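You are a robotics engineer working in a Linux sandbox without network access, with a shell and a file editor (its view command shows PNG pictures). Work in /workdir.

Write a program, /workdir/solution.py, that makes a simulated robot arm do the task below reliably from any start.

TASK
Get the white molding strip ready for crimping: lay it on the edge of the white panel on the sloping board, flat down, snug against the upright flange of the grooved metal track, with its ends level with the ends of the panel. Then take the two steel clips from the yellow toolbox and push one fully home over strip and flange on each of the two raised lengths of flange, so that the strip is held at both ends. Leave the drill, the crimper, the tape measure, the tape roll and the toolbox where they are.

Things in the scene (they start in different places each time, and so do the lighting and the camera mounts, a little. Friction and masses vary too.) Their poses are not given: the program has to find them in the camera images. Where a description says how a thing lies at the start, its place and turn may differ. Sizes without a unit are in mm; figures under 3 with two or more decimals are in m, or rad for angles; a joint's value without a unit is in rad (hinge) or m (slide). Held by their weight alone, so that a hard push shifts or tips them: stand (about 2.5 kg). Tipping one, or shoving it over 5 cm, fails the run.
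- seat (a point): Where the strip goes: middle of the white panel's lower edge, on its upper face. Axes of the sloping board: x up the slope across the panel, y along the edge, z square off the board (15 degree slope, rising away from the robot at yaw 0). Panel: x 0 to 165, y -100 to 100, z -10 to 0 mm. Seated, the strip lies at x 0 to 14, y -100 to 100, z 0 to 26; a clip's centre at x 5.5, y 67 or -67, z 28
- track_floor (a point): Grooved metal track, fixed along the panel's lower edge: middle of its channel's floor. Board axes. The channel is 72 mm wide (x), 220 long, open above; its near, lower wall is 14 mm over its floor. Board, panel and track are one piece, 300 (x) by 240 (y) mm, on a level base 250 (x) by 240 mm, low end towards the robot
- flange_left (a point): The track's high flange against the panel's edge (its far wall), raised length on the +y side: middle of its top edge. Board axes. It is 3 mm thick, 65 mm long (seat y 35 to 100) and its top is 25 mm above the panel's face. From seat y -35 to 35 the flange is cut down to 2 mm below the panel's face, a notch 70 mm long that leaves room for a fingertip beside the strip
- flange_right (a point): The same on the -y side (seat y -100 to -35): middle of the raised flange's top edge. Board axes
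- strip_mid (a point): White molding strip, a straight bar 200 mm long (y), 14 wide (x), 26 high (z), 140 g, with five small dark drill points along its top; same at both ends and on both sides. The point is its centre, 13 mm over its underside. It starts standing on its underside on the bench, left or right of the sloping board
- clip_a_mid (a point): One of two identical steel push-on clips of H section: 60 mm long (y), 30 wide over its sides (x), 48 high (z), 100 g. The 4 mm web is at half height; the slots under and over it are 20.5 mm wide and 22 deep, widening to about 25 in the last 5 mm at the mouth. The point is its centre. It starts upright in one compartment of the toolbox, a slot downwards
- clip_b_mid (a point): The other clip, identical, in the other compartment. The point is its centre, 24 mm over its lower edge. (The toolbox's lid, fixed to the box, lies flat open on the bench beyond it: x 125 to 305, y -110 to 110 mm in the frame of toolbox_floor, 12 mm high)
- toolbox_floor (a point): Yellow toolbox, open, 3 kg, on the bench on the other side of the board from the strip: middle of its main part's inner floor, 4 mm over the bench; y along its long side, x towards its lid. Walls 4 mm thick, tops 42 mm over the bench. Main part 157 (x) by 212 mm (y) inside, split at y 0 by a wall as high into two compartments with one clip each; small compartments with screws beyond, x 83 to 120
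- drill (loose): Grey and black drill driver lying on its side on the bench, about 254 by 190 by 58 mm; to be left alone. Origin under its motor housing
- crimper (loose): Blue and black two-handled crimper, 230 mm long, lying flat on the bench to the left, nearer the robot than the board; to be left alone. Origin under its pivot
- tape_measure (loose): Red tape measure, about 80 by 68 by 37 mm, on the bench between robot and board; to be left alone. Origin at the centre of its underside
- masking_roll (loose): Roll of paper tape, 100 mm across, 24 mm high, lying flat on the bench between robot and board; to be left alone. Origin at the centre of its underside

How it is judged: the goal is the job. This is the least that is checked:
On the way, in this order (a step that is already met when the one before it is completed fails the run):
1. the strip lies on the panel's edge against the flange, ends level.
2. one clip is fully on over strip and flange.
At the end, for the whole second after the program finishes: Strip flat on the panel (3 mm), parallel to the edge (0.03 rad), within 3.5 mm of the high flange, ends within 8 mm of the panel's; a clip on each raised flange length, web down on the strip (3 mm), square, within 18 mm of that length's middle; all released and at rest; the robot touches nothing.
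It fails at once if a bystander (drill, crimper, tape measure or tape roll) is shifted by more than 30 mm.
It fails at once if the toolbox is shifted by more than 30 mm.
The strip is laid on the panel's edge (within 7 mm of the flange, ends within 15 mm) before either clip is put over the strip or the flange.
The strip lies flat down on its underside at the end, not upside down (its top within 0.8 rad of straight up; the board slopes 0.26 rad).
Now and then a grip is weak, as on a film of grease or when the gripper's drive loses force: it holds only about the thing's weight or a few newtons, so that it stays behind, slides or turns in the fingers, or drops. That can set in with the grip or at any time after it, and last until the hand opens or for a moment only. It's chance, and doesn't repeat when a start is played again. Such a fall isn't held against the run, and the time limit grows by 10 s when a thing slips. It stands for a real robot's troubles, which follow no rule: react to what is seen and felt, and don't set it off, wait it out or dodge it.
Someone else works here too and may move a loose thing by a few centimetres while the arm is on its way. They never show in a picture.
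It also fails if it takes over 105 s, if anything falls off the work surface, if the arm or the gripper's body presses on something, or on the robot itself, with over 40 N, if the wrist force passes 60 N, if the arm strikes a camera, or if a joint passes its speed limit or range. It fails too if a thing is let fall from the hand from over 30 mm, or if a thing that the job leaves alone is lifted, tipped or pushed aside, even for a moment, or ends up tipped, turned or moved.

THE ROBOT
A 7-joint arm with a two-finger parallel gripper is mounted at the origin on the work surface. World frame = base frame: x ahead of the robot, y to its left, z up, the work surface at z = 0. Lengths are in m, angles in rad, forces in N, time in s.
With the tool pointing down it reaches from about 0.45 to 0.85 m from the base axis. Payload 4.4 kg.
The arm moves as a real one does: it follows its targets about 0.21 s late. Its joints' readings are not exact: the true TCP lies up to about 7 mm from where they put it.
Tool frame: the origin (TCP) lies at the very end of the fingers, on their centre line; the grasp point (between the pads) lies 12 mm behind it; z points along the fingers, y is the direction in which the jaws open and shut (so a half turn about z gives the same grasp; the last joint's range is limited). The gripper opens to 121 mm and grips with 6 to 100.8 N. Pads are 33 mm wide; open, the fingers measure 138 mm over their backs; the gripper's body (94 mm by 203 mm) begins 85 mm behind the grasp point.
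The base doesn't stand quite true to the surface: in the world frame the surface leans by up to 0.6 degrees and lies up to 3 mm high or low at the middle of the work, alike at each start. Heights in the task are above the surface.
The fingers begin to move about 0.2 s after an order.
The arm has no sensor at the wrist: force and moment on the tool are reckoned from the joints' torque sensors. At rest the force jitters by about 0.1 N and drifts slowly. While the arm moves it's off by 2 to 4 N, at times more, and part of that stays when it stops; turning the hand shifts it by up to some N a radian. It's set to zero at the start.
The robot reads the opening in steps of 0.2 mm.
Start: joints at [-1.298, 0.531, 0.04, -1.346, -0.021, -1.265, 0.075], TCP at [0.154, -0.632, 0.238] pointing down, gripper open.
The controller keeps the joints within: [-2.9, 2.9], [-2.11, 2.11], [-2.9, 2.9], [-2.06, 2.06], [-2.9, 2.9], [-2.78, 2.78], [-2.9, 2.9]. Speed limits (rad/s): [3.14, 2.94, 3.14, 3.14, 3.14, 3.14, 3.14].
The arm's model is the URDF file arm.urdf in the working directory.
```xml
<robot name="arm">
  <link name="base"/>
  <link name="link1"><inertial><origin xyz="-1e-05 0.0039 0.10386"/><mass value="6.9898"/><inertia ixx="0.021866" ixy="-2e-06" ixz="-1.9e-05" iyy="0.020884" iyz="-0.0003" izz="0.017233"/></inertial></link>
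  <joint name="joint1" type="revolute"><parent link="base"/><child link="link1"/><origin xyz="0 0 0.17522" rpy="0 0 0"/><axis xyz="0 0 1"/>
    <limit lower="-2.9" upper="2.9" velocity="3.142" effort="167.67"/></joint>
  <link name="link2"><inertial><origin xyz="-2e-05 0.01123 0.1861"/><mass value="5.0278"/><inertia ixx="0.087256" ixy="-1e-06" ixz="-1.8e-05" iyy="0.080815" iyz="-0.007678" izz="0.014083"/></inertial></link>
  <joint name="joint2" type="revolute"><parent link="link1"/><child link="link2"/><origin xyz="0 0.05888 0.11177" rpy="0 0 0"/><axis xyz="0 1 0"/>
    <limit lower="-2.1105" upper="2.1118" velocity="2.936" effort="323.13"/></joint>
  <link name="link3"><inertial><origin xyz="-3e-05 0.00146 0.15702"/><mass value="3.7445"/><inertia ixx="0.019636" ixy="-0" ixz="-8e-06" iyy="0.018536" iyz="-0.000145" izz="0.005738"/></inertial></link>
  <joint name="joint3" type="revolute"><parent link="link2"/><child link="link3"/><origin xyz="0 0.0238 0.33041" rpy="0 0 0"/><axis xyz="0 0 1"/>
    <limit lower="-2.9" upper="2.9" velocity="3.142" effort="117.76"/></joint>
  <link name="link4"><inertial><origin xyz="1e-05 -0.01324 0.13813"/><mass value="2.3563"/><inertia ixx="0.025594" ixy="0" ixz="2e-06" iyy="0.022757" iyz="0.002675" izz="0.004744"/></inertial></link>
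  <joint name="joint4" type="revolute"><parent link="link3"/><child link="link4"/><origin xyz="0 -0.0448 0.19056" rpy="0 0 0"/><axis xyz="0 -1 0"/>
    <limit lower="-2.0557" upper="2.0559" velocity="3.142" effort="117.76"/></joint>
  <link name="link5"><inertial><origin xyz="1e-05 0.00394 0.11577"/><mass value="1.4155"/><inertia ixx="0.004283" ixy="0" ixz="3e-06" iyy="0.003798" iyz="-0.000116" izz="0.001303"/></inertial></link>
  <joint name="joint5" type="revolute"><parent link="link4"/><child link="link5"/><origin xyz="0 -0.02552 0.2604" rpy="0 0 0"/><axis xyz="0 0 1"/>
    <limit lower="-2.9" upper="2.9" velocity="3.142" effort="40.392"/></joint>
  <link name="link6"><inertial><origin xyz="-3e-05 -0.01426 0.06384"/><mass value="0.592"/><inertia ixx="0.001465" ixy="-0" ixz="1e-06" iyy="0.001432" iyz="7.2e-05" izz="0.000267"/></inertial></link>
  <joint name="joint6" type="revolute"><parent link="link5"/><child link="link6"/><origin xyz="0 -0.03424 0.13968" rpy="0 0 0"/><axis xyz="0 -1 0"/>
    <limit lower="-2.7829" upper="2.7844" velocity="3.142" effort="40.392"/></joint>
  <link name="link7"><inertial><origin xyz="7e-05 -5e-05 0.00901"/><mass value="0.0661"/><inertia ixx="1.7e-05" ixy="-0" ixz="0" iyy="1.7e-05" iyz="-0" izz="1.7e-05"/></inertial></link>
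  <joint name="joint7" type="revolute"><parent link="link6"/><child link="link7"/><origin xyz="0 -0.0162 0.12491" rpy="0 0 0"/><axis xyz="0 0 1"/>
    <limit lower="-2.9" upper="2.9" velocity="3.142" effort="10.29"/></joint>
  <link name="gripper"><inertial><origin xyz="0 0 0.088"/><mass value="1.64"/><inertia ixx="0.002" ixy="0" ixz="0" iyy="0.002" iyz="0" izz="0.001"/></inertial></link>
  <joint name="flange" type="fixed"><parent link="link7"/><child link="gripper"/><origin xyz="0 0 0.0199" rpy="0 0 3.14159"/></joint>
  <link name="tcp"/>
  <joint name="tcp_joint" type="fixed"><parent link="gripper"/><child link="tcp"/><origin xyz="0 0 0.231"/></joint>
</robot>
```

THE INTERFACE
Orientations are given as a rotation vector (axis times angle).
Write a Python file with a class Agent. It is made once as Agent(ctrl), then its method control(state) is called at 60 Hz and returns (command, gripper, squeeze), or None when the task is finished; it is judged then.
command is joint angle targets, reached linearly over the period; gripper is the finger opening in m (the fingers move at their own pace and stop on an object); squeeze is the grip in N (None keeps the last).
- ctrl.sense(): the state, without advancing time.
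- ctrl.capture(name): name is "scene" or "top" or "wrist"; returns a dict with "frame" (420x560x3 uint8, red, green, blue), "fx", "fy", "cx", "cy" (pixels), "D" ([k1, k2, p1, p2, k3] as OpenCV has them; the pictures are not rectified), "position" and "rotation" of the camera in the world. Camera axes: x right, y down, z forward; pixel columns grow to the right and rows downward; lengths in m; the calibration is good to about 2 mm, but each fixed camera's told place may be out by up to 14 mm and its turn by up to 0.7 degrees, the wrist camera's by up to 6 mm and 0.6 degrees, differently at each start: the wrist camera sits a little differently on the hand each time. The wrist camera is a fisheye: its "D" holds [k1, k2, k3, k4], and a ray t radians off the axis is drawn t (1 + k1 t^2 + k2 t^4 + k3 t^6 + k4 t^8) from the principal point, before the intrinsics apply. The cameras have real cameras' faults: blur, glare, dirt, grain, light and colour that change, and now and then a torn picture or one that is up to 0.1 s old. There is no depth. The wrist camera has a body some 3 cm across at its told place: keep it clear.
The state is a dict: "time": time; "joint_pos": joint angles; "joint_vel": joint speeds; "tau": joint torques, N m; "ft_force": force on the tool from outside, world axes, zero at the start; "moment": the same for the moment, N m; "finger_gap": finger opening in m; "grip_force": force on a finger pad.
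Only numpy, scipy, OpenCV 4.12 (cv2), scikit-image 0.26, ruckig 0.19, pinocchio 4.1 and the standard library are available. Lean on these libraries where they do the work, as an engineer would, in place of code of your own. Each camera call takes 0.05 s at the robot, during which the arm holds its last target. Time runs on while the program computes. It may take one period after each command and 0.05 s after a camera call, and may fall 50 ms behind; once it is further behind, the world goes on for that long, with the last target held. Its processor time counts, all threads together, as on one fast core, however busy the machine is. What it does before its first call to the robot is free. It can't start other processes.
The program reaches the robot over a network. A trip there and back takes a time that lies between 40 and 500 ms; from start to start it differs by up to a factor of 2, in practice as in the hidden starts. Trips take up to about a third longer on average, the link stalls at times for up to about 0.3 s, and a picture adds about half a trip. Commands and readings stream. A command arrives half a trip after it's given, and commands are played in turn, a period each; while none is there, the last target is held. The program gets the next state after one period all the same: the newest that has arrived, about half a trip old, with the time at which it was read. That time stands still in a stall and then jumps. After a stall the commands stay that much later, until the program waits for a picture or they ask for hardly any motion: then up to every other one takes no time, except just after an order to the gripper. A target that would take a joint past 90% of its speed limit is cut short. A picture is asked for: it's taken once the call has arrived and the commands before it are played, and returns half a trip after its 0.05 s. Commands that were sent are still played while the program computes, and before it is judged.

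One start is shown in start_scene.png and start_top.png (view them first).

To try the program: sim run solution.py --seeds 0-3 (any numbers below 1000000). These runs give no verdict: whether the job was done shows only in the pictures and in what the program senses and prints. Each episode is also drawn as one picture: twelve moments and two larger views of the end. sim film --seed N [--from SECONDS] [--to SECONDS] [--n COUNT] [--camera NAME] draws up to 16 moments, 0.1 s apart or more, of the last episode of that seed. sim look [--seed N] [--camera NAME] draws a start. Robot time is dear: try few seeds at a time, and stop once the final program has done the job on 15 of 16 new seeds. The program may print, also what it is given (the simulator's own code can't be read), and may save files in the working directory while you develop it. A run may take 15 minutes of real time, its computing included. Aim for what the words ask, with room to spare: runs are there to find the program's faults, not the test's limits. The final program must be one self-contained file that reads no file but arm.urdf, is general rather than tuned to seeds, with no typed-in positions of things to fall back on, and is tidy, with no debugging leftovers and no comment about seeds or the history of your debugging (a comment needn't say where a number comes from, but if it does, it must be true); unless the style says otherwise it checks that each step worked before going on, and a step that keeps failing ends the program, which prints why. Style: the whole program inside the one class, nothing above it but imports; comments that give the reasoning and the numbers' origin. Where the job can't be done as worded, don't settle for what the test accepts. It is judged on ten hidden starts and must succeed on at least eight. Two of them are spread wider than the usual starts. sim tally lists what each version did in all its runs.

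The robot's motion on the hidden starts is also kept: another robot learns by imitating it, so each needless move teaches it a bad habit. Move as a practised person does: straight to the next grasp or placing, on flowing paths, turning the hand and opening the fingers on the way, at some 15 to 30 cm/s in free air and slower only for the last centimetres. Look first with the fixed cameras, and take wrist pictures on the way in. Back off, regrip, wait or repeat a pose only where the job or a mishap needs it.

View /workdir/start_scene.png

View /workdir/start_top.png

```bash
cd /workdir; ls -la; sim --help; sim run --help; sim look --help; sim film --help; nproc; free -g; python -V; pip list 2>/dev/null
```

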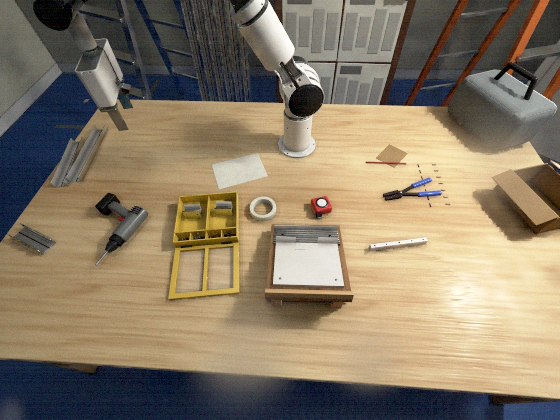

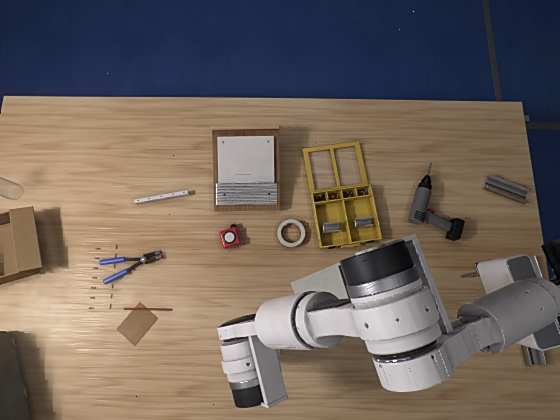

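```text
total 684
drwxr-xr-x  3 agent agent   4096 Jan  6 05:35 .
drwxr-xr-x 23 root  root    4096 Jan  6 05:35 ..
-rw-r--r--  1 agent agent   3484 Jan  1  1970 arm.urdf
drwxr-xr-x  2 agent agent   4096 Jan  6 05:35 pics
-rw-r--r--  1 agent agent 424429 Jan  1  1970 start_scene.png
-rw-r--r--  1 agent agent 255687 Jan  1  1970 start_top.png
usage: sim [-h] {run,look,film,tally} ...

positional arguments:
  {run,look,film,tally}

options:
  -h, --help            show this help message and exit
usage: sim run [-h] [--seeds SEEDS] [--film] program

positional arguments:
  program

options:
  -h, --help     show this help message and exit
  --seeds SEEDS
  --film
usage: sim look [-h] [--seed SEED] [--camera CAMERA]

options:
  -h, --help       show this help message and exit
  --seed SEED
  --camera CAMERA
usage: sim film [-h] [--seed SEED] [--from START] [--to STOP] [--n N]
                [--camera CAMERA]

options:
  -h, --help       show this help message and exit
  --seed SEED
  --from START
  --to STOP
  --n N
  --camera CAMERA
4
               total        used        free      shared  buff/cache   available
Mem:               7           0           6           0           0           7
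Swap:              0           0           0
Python 3.13.15
```

```bash
cd /workdir; mkdir -p dev data; cat > dev/grab.py <<'E'
import numpy as np, pickle, time, os
class Agent:
    def __init__(s, ctrl):
        s.c=ctrl
    def control(s, st):
        out={'st':st}
        for n in ('scene','top','wrist'):
            t0=s.c.sense()['time']
            out[n]=s.c.capture(n)
            print(n,t0,s.c.sense()['time'],{k:np.round(v,4).tolist() for k,v in out[n].items() if k!='frame'})
        print(st)
        print(os.getcwd(), dict(os.environ).keys())
        pickle.dump(out,open('/workdir/data/g_%d.pkl'%(time.time()*1000),'wb'))
        return None
E
time sim run dev/grab.py --seeds 0-1; ls data pics; sim tally
```

```text
seed 0: ran (2.22 s)
  peaks (forces smoothed over 0.04 s; joint_speed as a share of its limit): {'wrist_N': 0.04, 'joint_speed': 0.0}
  printed:
    scene 0.0 0.2083 {'fx': 287.7, 'fy': 287.7, 'cx': 279.5, 'cy': 209.5, 'D': [-0.0076, 0.0103, 0.0, 0.0, 0.0], 'position': [0.9962, 0.0141, 0.8987], 'rotation': [-1.7474, -2.0137, 0.6268]}
    top 0.2083 0.5083 {'fx': 339.9987, 'fy': 339.955, 'cx': 275.3962, 'cy': 213.5688, 'D': [-0.0498, 0.0519, -0.0003, 0.0008, -0.0152], 'position': [0.2038, -0.0678, 1.2076], 'rotation': [-2.0779, 2.1421, -0.2311]}
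    wrist 0.5083 0.8417 {'fx': 187.1975, 'fy': 187.5125, 'cx': 282.09, 'cy': 201.065, 'D': [-0.018, -0.0067, 0.0014, -0.0001], 'position': [0.1893, -0.7054, 0.4486], 'rotation': [0.367, -3.0675, -0.3809]}
    {'time': 0.0, 'joint_pos': array([-1.29772821,  0.53187162,  0.04041308, -1.34647227, -0.02127441,
           -1.26506791,  0.07544854]), 'joint_vel': array([-0.00210681, -0.0008189 , -0.00182133,  0.0002248 ,  0.00104086,
            0.00295597,  0.00023576]), 'tau': array([ 4.75052939e-02, -4.64953987e+01, -2.05057713e+00,  1.66692978e+01,
           -1.01570119e+00, -4.15859349e-02,  2.57622202e-02]), 'ft_force': array([0., 0., 0.]), 'moment': array([-0.00400384, -0.00258983, -0.00602241]), 'grip_force': 0.0, 'finger_gap': 0.121088}
    /workdir dict_keys(['NODE_EXTRA_CA_CERTS', 'MALLOC_ARENA_MAX', 'CONTAINER_NAME', 'PWD', 'MUJOCO_GL', '_', 'TZ', 'OPENBLAS_NUM_THREADS', 'HOME', 'GIT_SSL_CAINFO', 'LANG', 'CLOUDSDK_CORE_CUSTOM_CA_CERTS_FILE', 'SSL_CERT_DIR', 'NIX_SSL_CERT_FILE', 'OPENCV_FOR_THREADS_NUM', 'PYTHONPATH', 'TERM', 'CURL_CA_BUNDLE', 'SHLVL', 'PYTHONDONTWRITEBYTECODE', 'SSL_CERT_FILE', 'PIP_CERT', 'REQUESTS_CA_BUNDLE', 'OMP_NUM_THREADS', 'AWS_CA_BUNDLE', 'PATH', 'HTTPLIB2_CA_CERTS', 'RUST_BACKTRACE', 'GRPC_DEFAULT_SSL_ROOTS_FILE_PATH', 'OLDPWD'])
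seed 1: ran (2.33 s)
  peaks (forces smoothed over 0.04 s; joint_speed as a share of its limit): {'wrist_N': 0.04, 'joint_speed': 0.0}
  printed:
    scene 0.0 0.2583 {'fx': 287.7, 'fy': 287.7, 'cx': 279.5, 'cy': 209.5, 'D': [-0.0076, 0.0103, 0.0, 0.0, 0.0], 'position': [1.0025, -0.0051, 0.8528], 'rotation': [-1.7852, -1.9563, 0.6235]}
    top 0.2583 0.55 {'fx': 339.9987, 'fy': 339.955, 'cx': 275.3962, 'cy': 213.5688, 'D': [-0.0498, 0.0519, -0.0003, 0.0008, -0.0152], 'position': [0.1764, -0.0542, 1.2223], 'rotation': [-2.0581, 2.1427, -0.2274]}
    wrist 0.55 0.875 {'fx': 187.1975, 'fy': 187.5125, 'cx': 282.09, 'cy': 201.065, 'D': [-0.018, -0.0067, 0.0014, -0.0001], 'position': [0.1893, -0.7054, 0.4486], 'rotation': [0.367, -3.0675, -0.3809]}
    {'time': 0.0, 'joint_pos': array([-1.29769704,  0.53190018,  0.04036962, -1.34650329, -0.0212656 ,
           -1.26498548,  0.07538694]), 'joint_vel': array([-1.79853676e-03, -3.60108436e-05,  2.20063936e-03,  2.04850936e-03,
            1.30548002e-03,  1.35581499e-03,  8.39717020e-04]), 'tau': array([ 5.12482410e-02, -4.64675476e+01, -2.03718810e+00,  1.67024514e+01,
           -9.90891799e-01, -3.08891685e-02,  2.53261471e-02]), 'ft_force': array([0., 0., 0.]), 'moment': array([ 0.00594298, -0.01359726,  0.00402289]), 'grip_force': 0.0, 'finger_gap': 0.121088}
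    /workdir dict_keys(['NODE_EXTRA_CA_CERTS', 'MALLOC_ARENA_MAX', 'CONTAINER_NAME', 'PWD', 'MUJOCO_GL', '_', 'TZ', 'OPENBLAS_NUM_THREADS', 'HOME', 'GIT_SSL_CAINFO', 'LANG', 'CLOUDSDK_CORE_CUSTOM_CA_CERTS_FILE', 'SSL_CERT_DIR', 'NIX_SSL_CERT_FILE', 'OPENCV_FOR_THREADS_NUM', 'PYTHONPATH', 'TERM', 'CURL_CA_BUNDLE', 'SHLVL', 'PYTHONDONTWRITEBYTECODE', 'SSL_CERT_FILE', 'PIP_CERT', 'REQUESTS_CA_BUNDLE', 'OMP_NUM_THREADS', 'AWS_CA_BUNDLE', 'PATH', 'HTTPLIB2_CA_CERTS', 'RUST_BACKTRACE', 'GRPC_DEFAULT_SSL_ROOTS_FILE_PATH', 'OLDPWD'])
2 run
data:
g_1799213780675.pkl
g_1799213781012.pkl

pics:
version 1, dev/grab.py: 2 runs, on seeds 0-1; peak wrist force 0 N, highest fall 0 mm, largest shift of a thing to be left alone 0 mm
The program as it stands hasn't run.

real	0m5.356s
user	0m0.019s
sys	0m0.011s
```

```bash
cd /workdir; rm data/*; sed -i '/print(/d' dev/grab.py; sim run dev/grab.py --seeds 0-11 | grep -c ran; sim look --seed 0; sim look --seed 0 --camera wrist; ls pics; cat > dev/mont.py <<'E'
import pickle,glob,cv2,numpy as np
fs=sorted(glob.glob('data/g_*.pkl'))
D=[pickle.load(open(f,'rb')) for f in fs]
for n in('scene','top'):
    ims=[d[n]['frame'][...,::-1] for d in D[:12]]
    cv2.imwrite(f'pics/m_{n}.png',np.vstack([np.hstack(ims[i:i+3]) for i in range(0,12,3)]))
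E
python dev/mont.py
```

View /workdir/pics/m_scene.png

View /workdir/pics/m_top.png

```text
12
picture: /workdir/pics/look_1.png
picture: /workdir/pics/look_2.png
look_1.png
look_2.png
```

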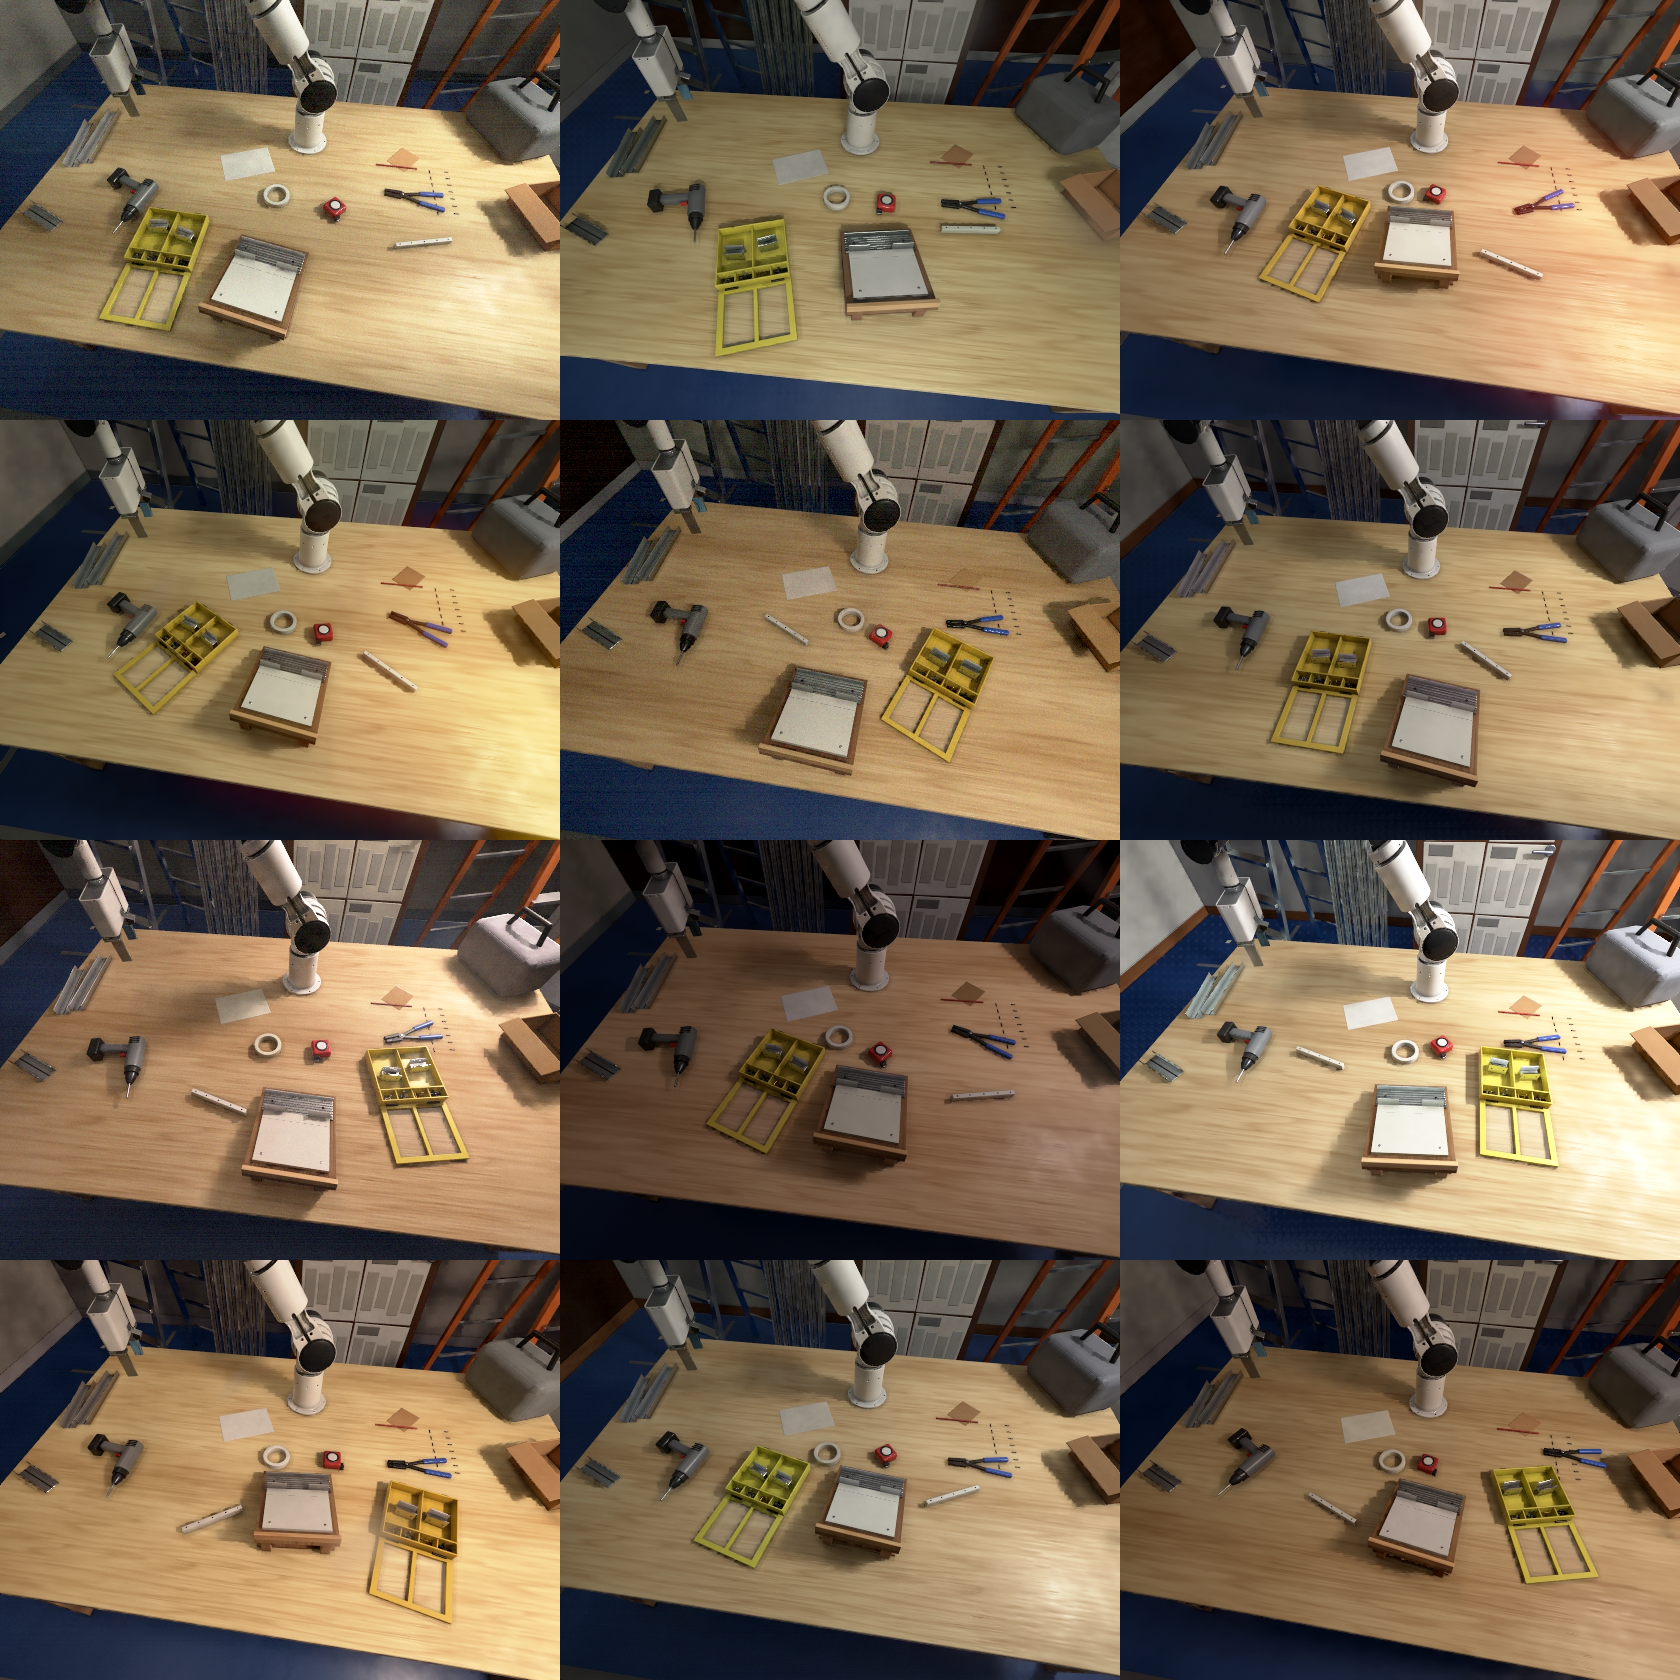

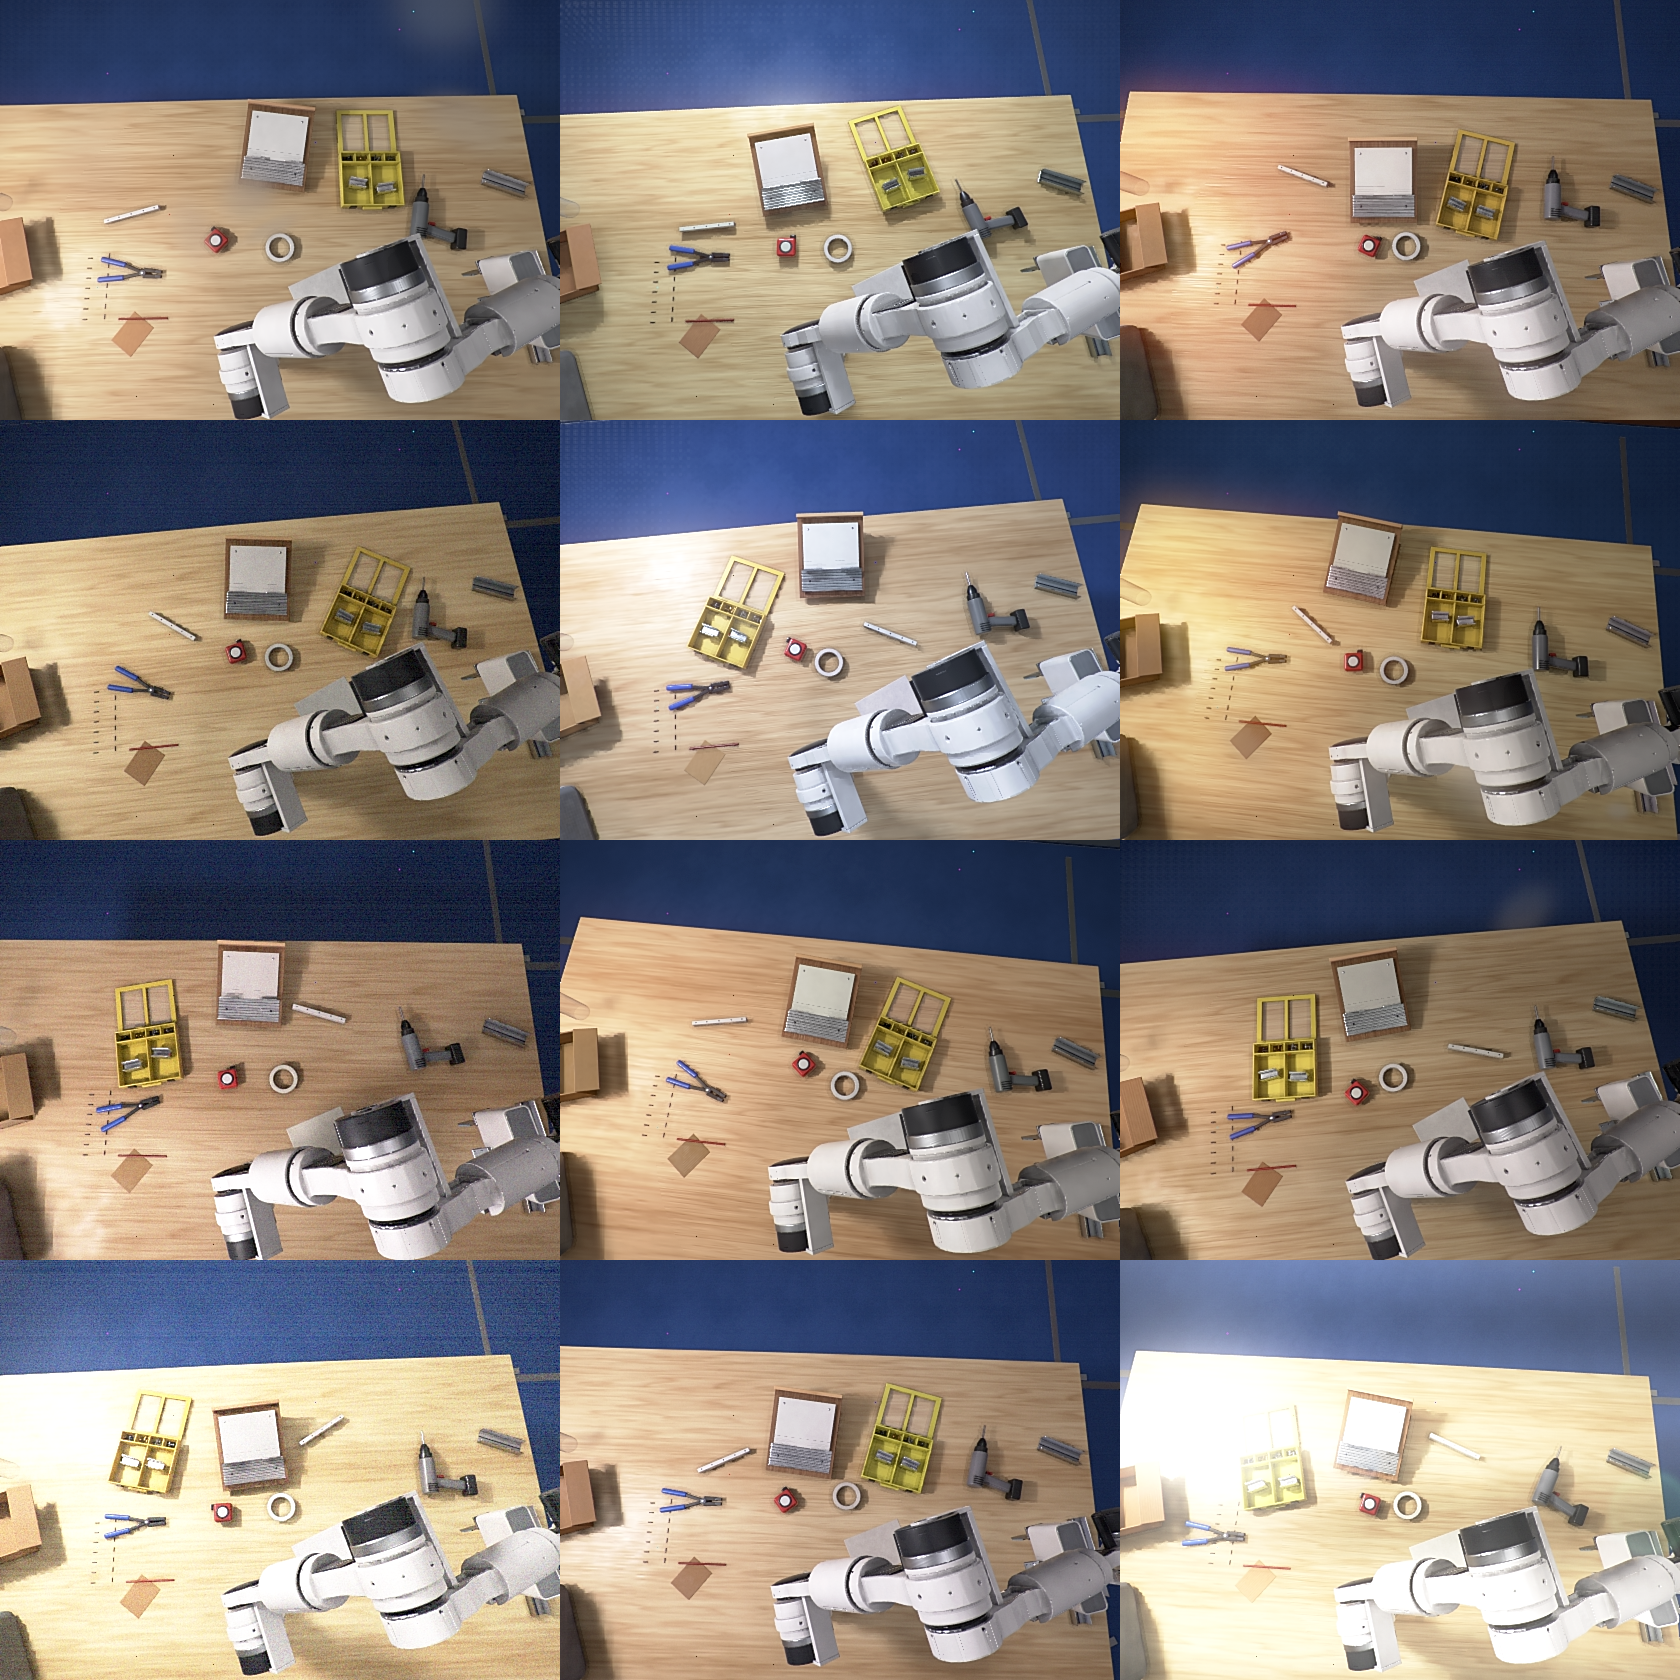

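```bash
cd /workdir; cat > dev/ortho.py <<'E'
import pickle,glob,cv2,numpy as np
fs=sorted(glob.glob('data/g_*.pkl'))
D=[pickle.load(open(f,'rb')) for f in fs]
def proj(c,P):
    R=cv2.Rodrigues(np.array(c['rotation'],float))[0]
    Q=(P-np.array(c['position']))@R
    K=np.array([[c['fx'],0,c['cx']],[0,c['fy'],c['cy']],[0,0,1]])
    return cv2.projectPoints(Q.reshape(-1,1,3),np.zeros(3),np.zeros(3),K,np.array(c['D'],float))[0].reshape(P.shape[:-1]+(2,))
def ortho(c,z):
    xs=np.arange(1.0,.25,-.002);ys=np.arange(.7,-.7,-.002)
    X,Y=np.meshgrid(xs,ys,indexing='ij')
    uv=proj(c,np.stack([X,Y,X*0+z],-1)).astype(np.float32)
    return cv2.remap(c['frame'],uv[...,0],uv[...,1],cv2.INTER_CUBIC)[...,::-1]
cv2.imwrite('pics/o.png',np.vstack([np.hstack([ortho(d[n],0.02) for n in('scene','top')]) for d in (D[0],D[4],D[6],D[11])]))
cv2.imwrite('pics/w.png',cv2.resize(D[1]['wrist']['frame'][...,::-1],None,fx=2,fy=2,interpolation=cv2.INTER_CUBIC))
import pinocchio as pin
m=pin.buildModelFromUrdf('arm.urdf');dd=m.createData()
for d in D[:3]:
    pin.framesForwardKinematics(m,dd,d['st']['joint_pos']);T=dd.oMf[m.getFrameId('tcp')]
    c=d['wrist'];R=cv2.Rodrigues(np.array(c['rotation'],float))[0]
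    print(T.rotation.round(3),T.translation, T.rotation.T@(c['position']-T.translation),(T.rotation.T@R).round(4))
E
python dev/ortho.py
```

View /workdir/pics/o.png

View /workdir/pics/w.png

```text
[[ 0.237 -0.972 -0.   ]
 [-0.972 -0.237  0.001]
 [-0.001 -0.    -1.   ]] [ 0.15375151 -0.63116519  0.23778013] [ 0.08023599 -0.01696058 -0.21095108] [[-8.000e-04 -9.700e-01 -2.431e-01]
 [ 1.000e+00 -7.000e-04 -5.000e-04]
 [ 3.000e-04 -2.431e-01  9.700e-01]]
[[ 0.237 -0.972 -0.   ]
 [-0.972 -0.237  0.001]
 [-0.001 -0.    -1.   ]] [ 0.15375339 -0.63117575  0.23775161] [ 0.08023096 -0.01695508 -0.21097677] [[-8.000e-04 -9.700e-01 -2.432e-01]
 [ 1.000e+00 -7.000e-04 -5.000e-04]
 [ 3.000e-04 -2.432e-01  9.700e-01]]
[[ 0.237 -0.972 -0.   ]
 [-0.972 -0.237  0.001]
 [-0.001 -0.    -1.   ]] [ 0.15377004 -0.63117548  0.2377625 ] [ 0.08022909 -0.01694941 -0.2109649 ] [[-8.000e-04 -9.700e-01 -2.432e-01]
 [ 1.000e+00 -7.000e-04 -5.000e-04]
 [ 3.000e-04 -2.432e-01  9.700e-01]]
```

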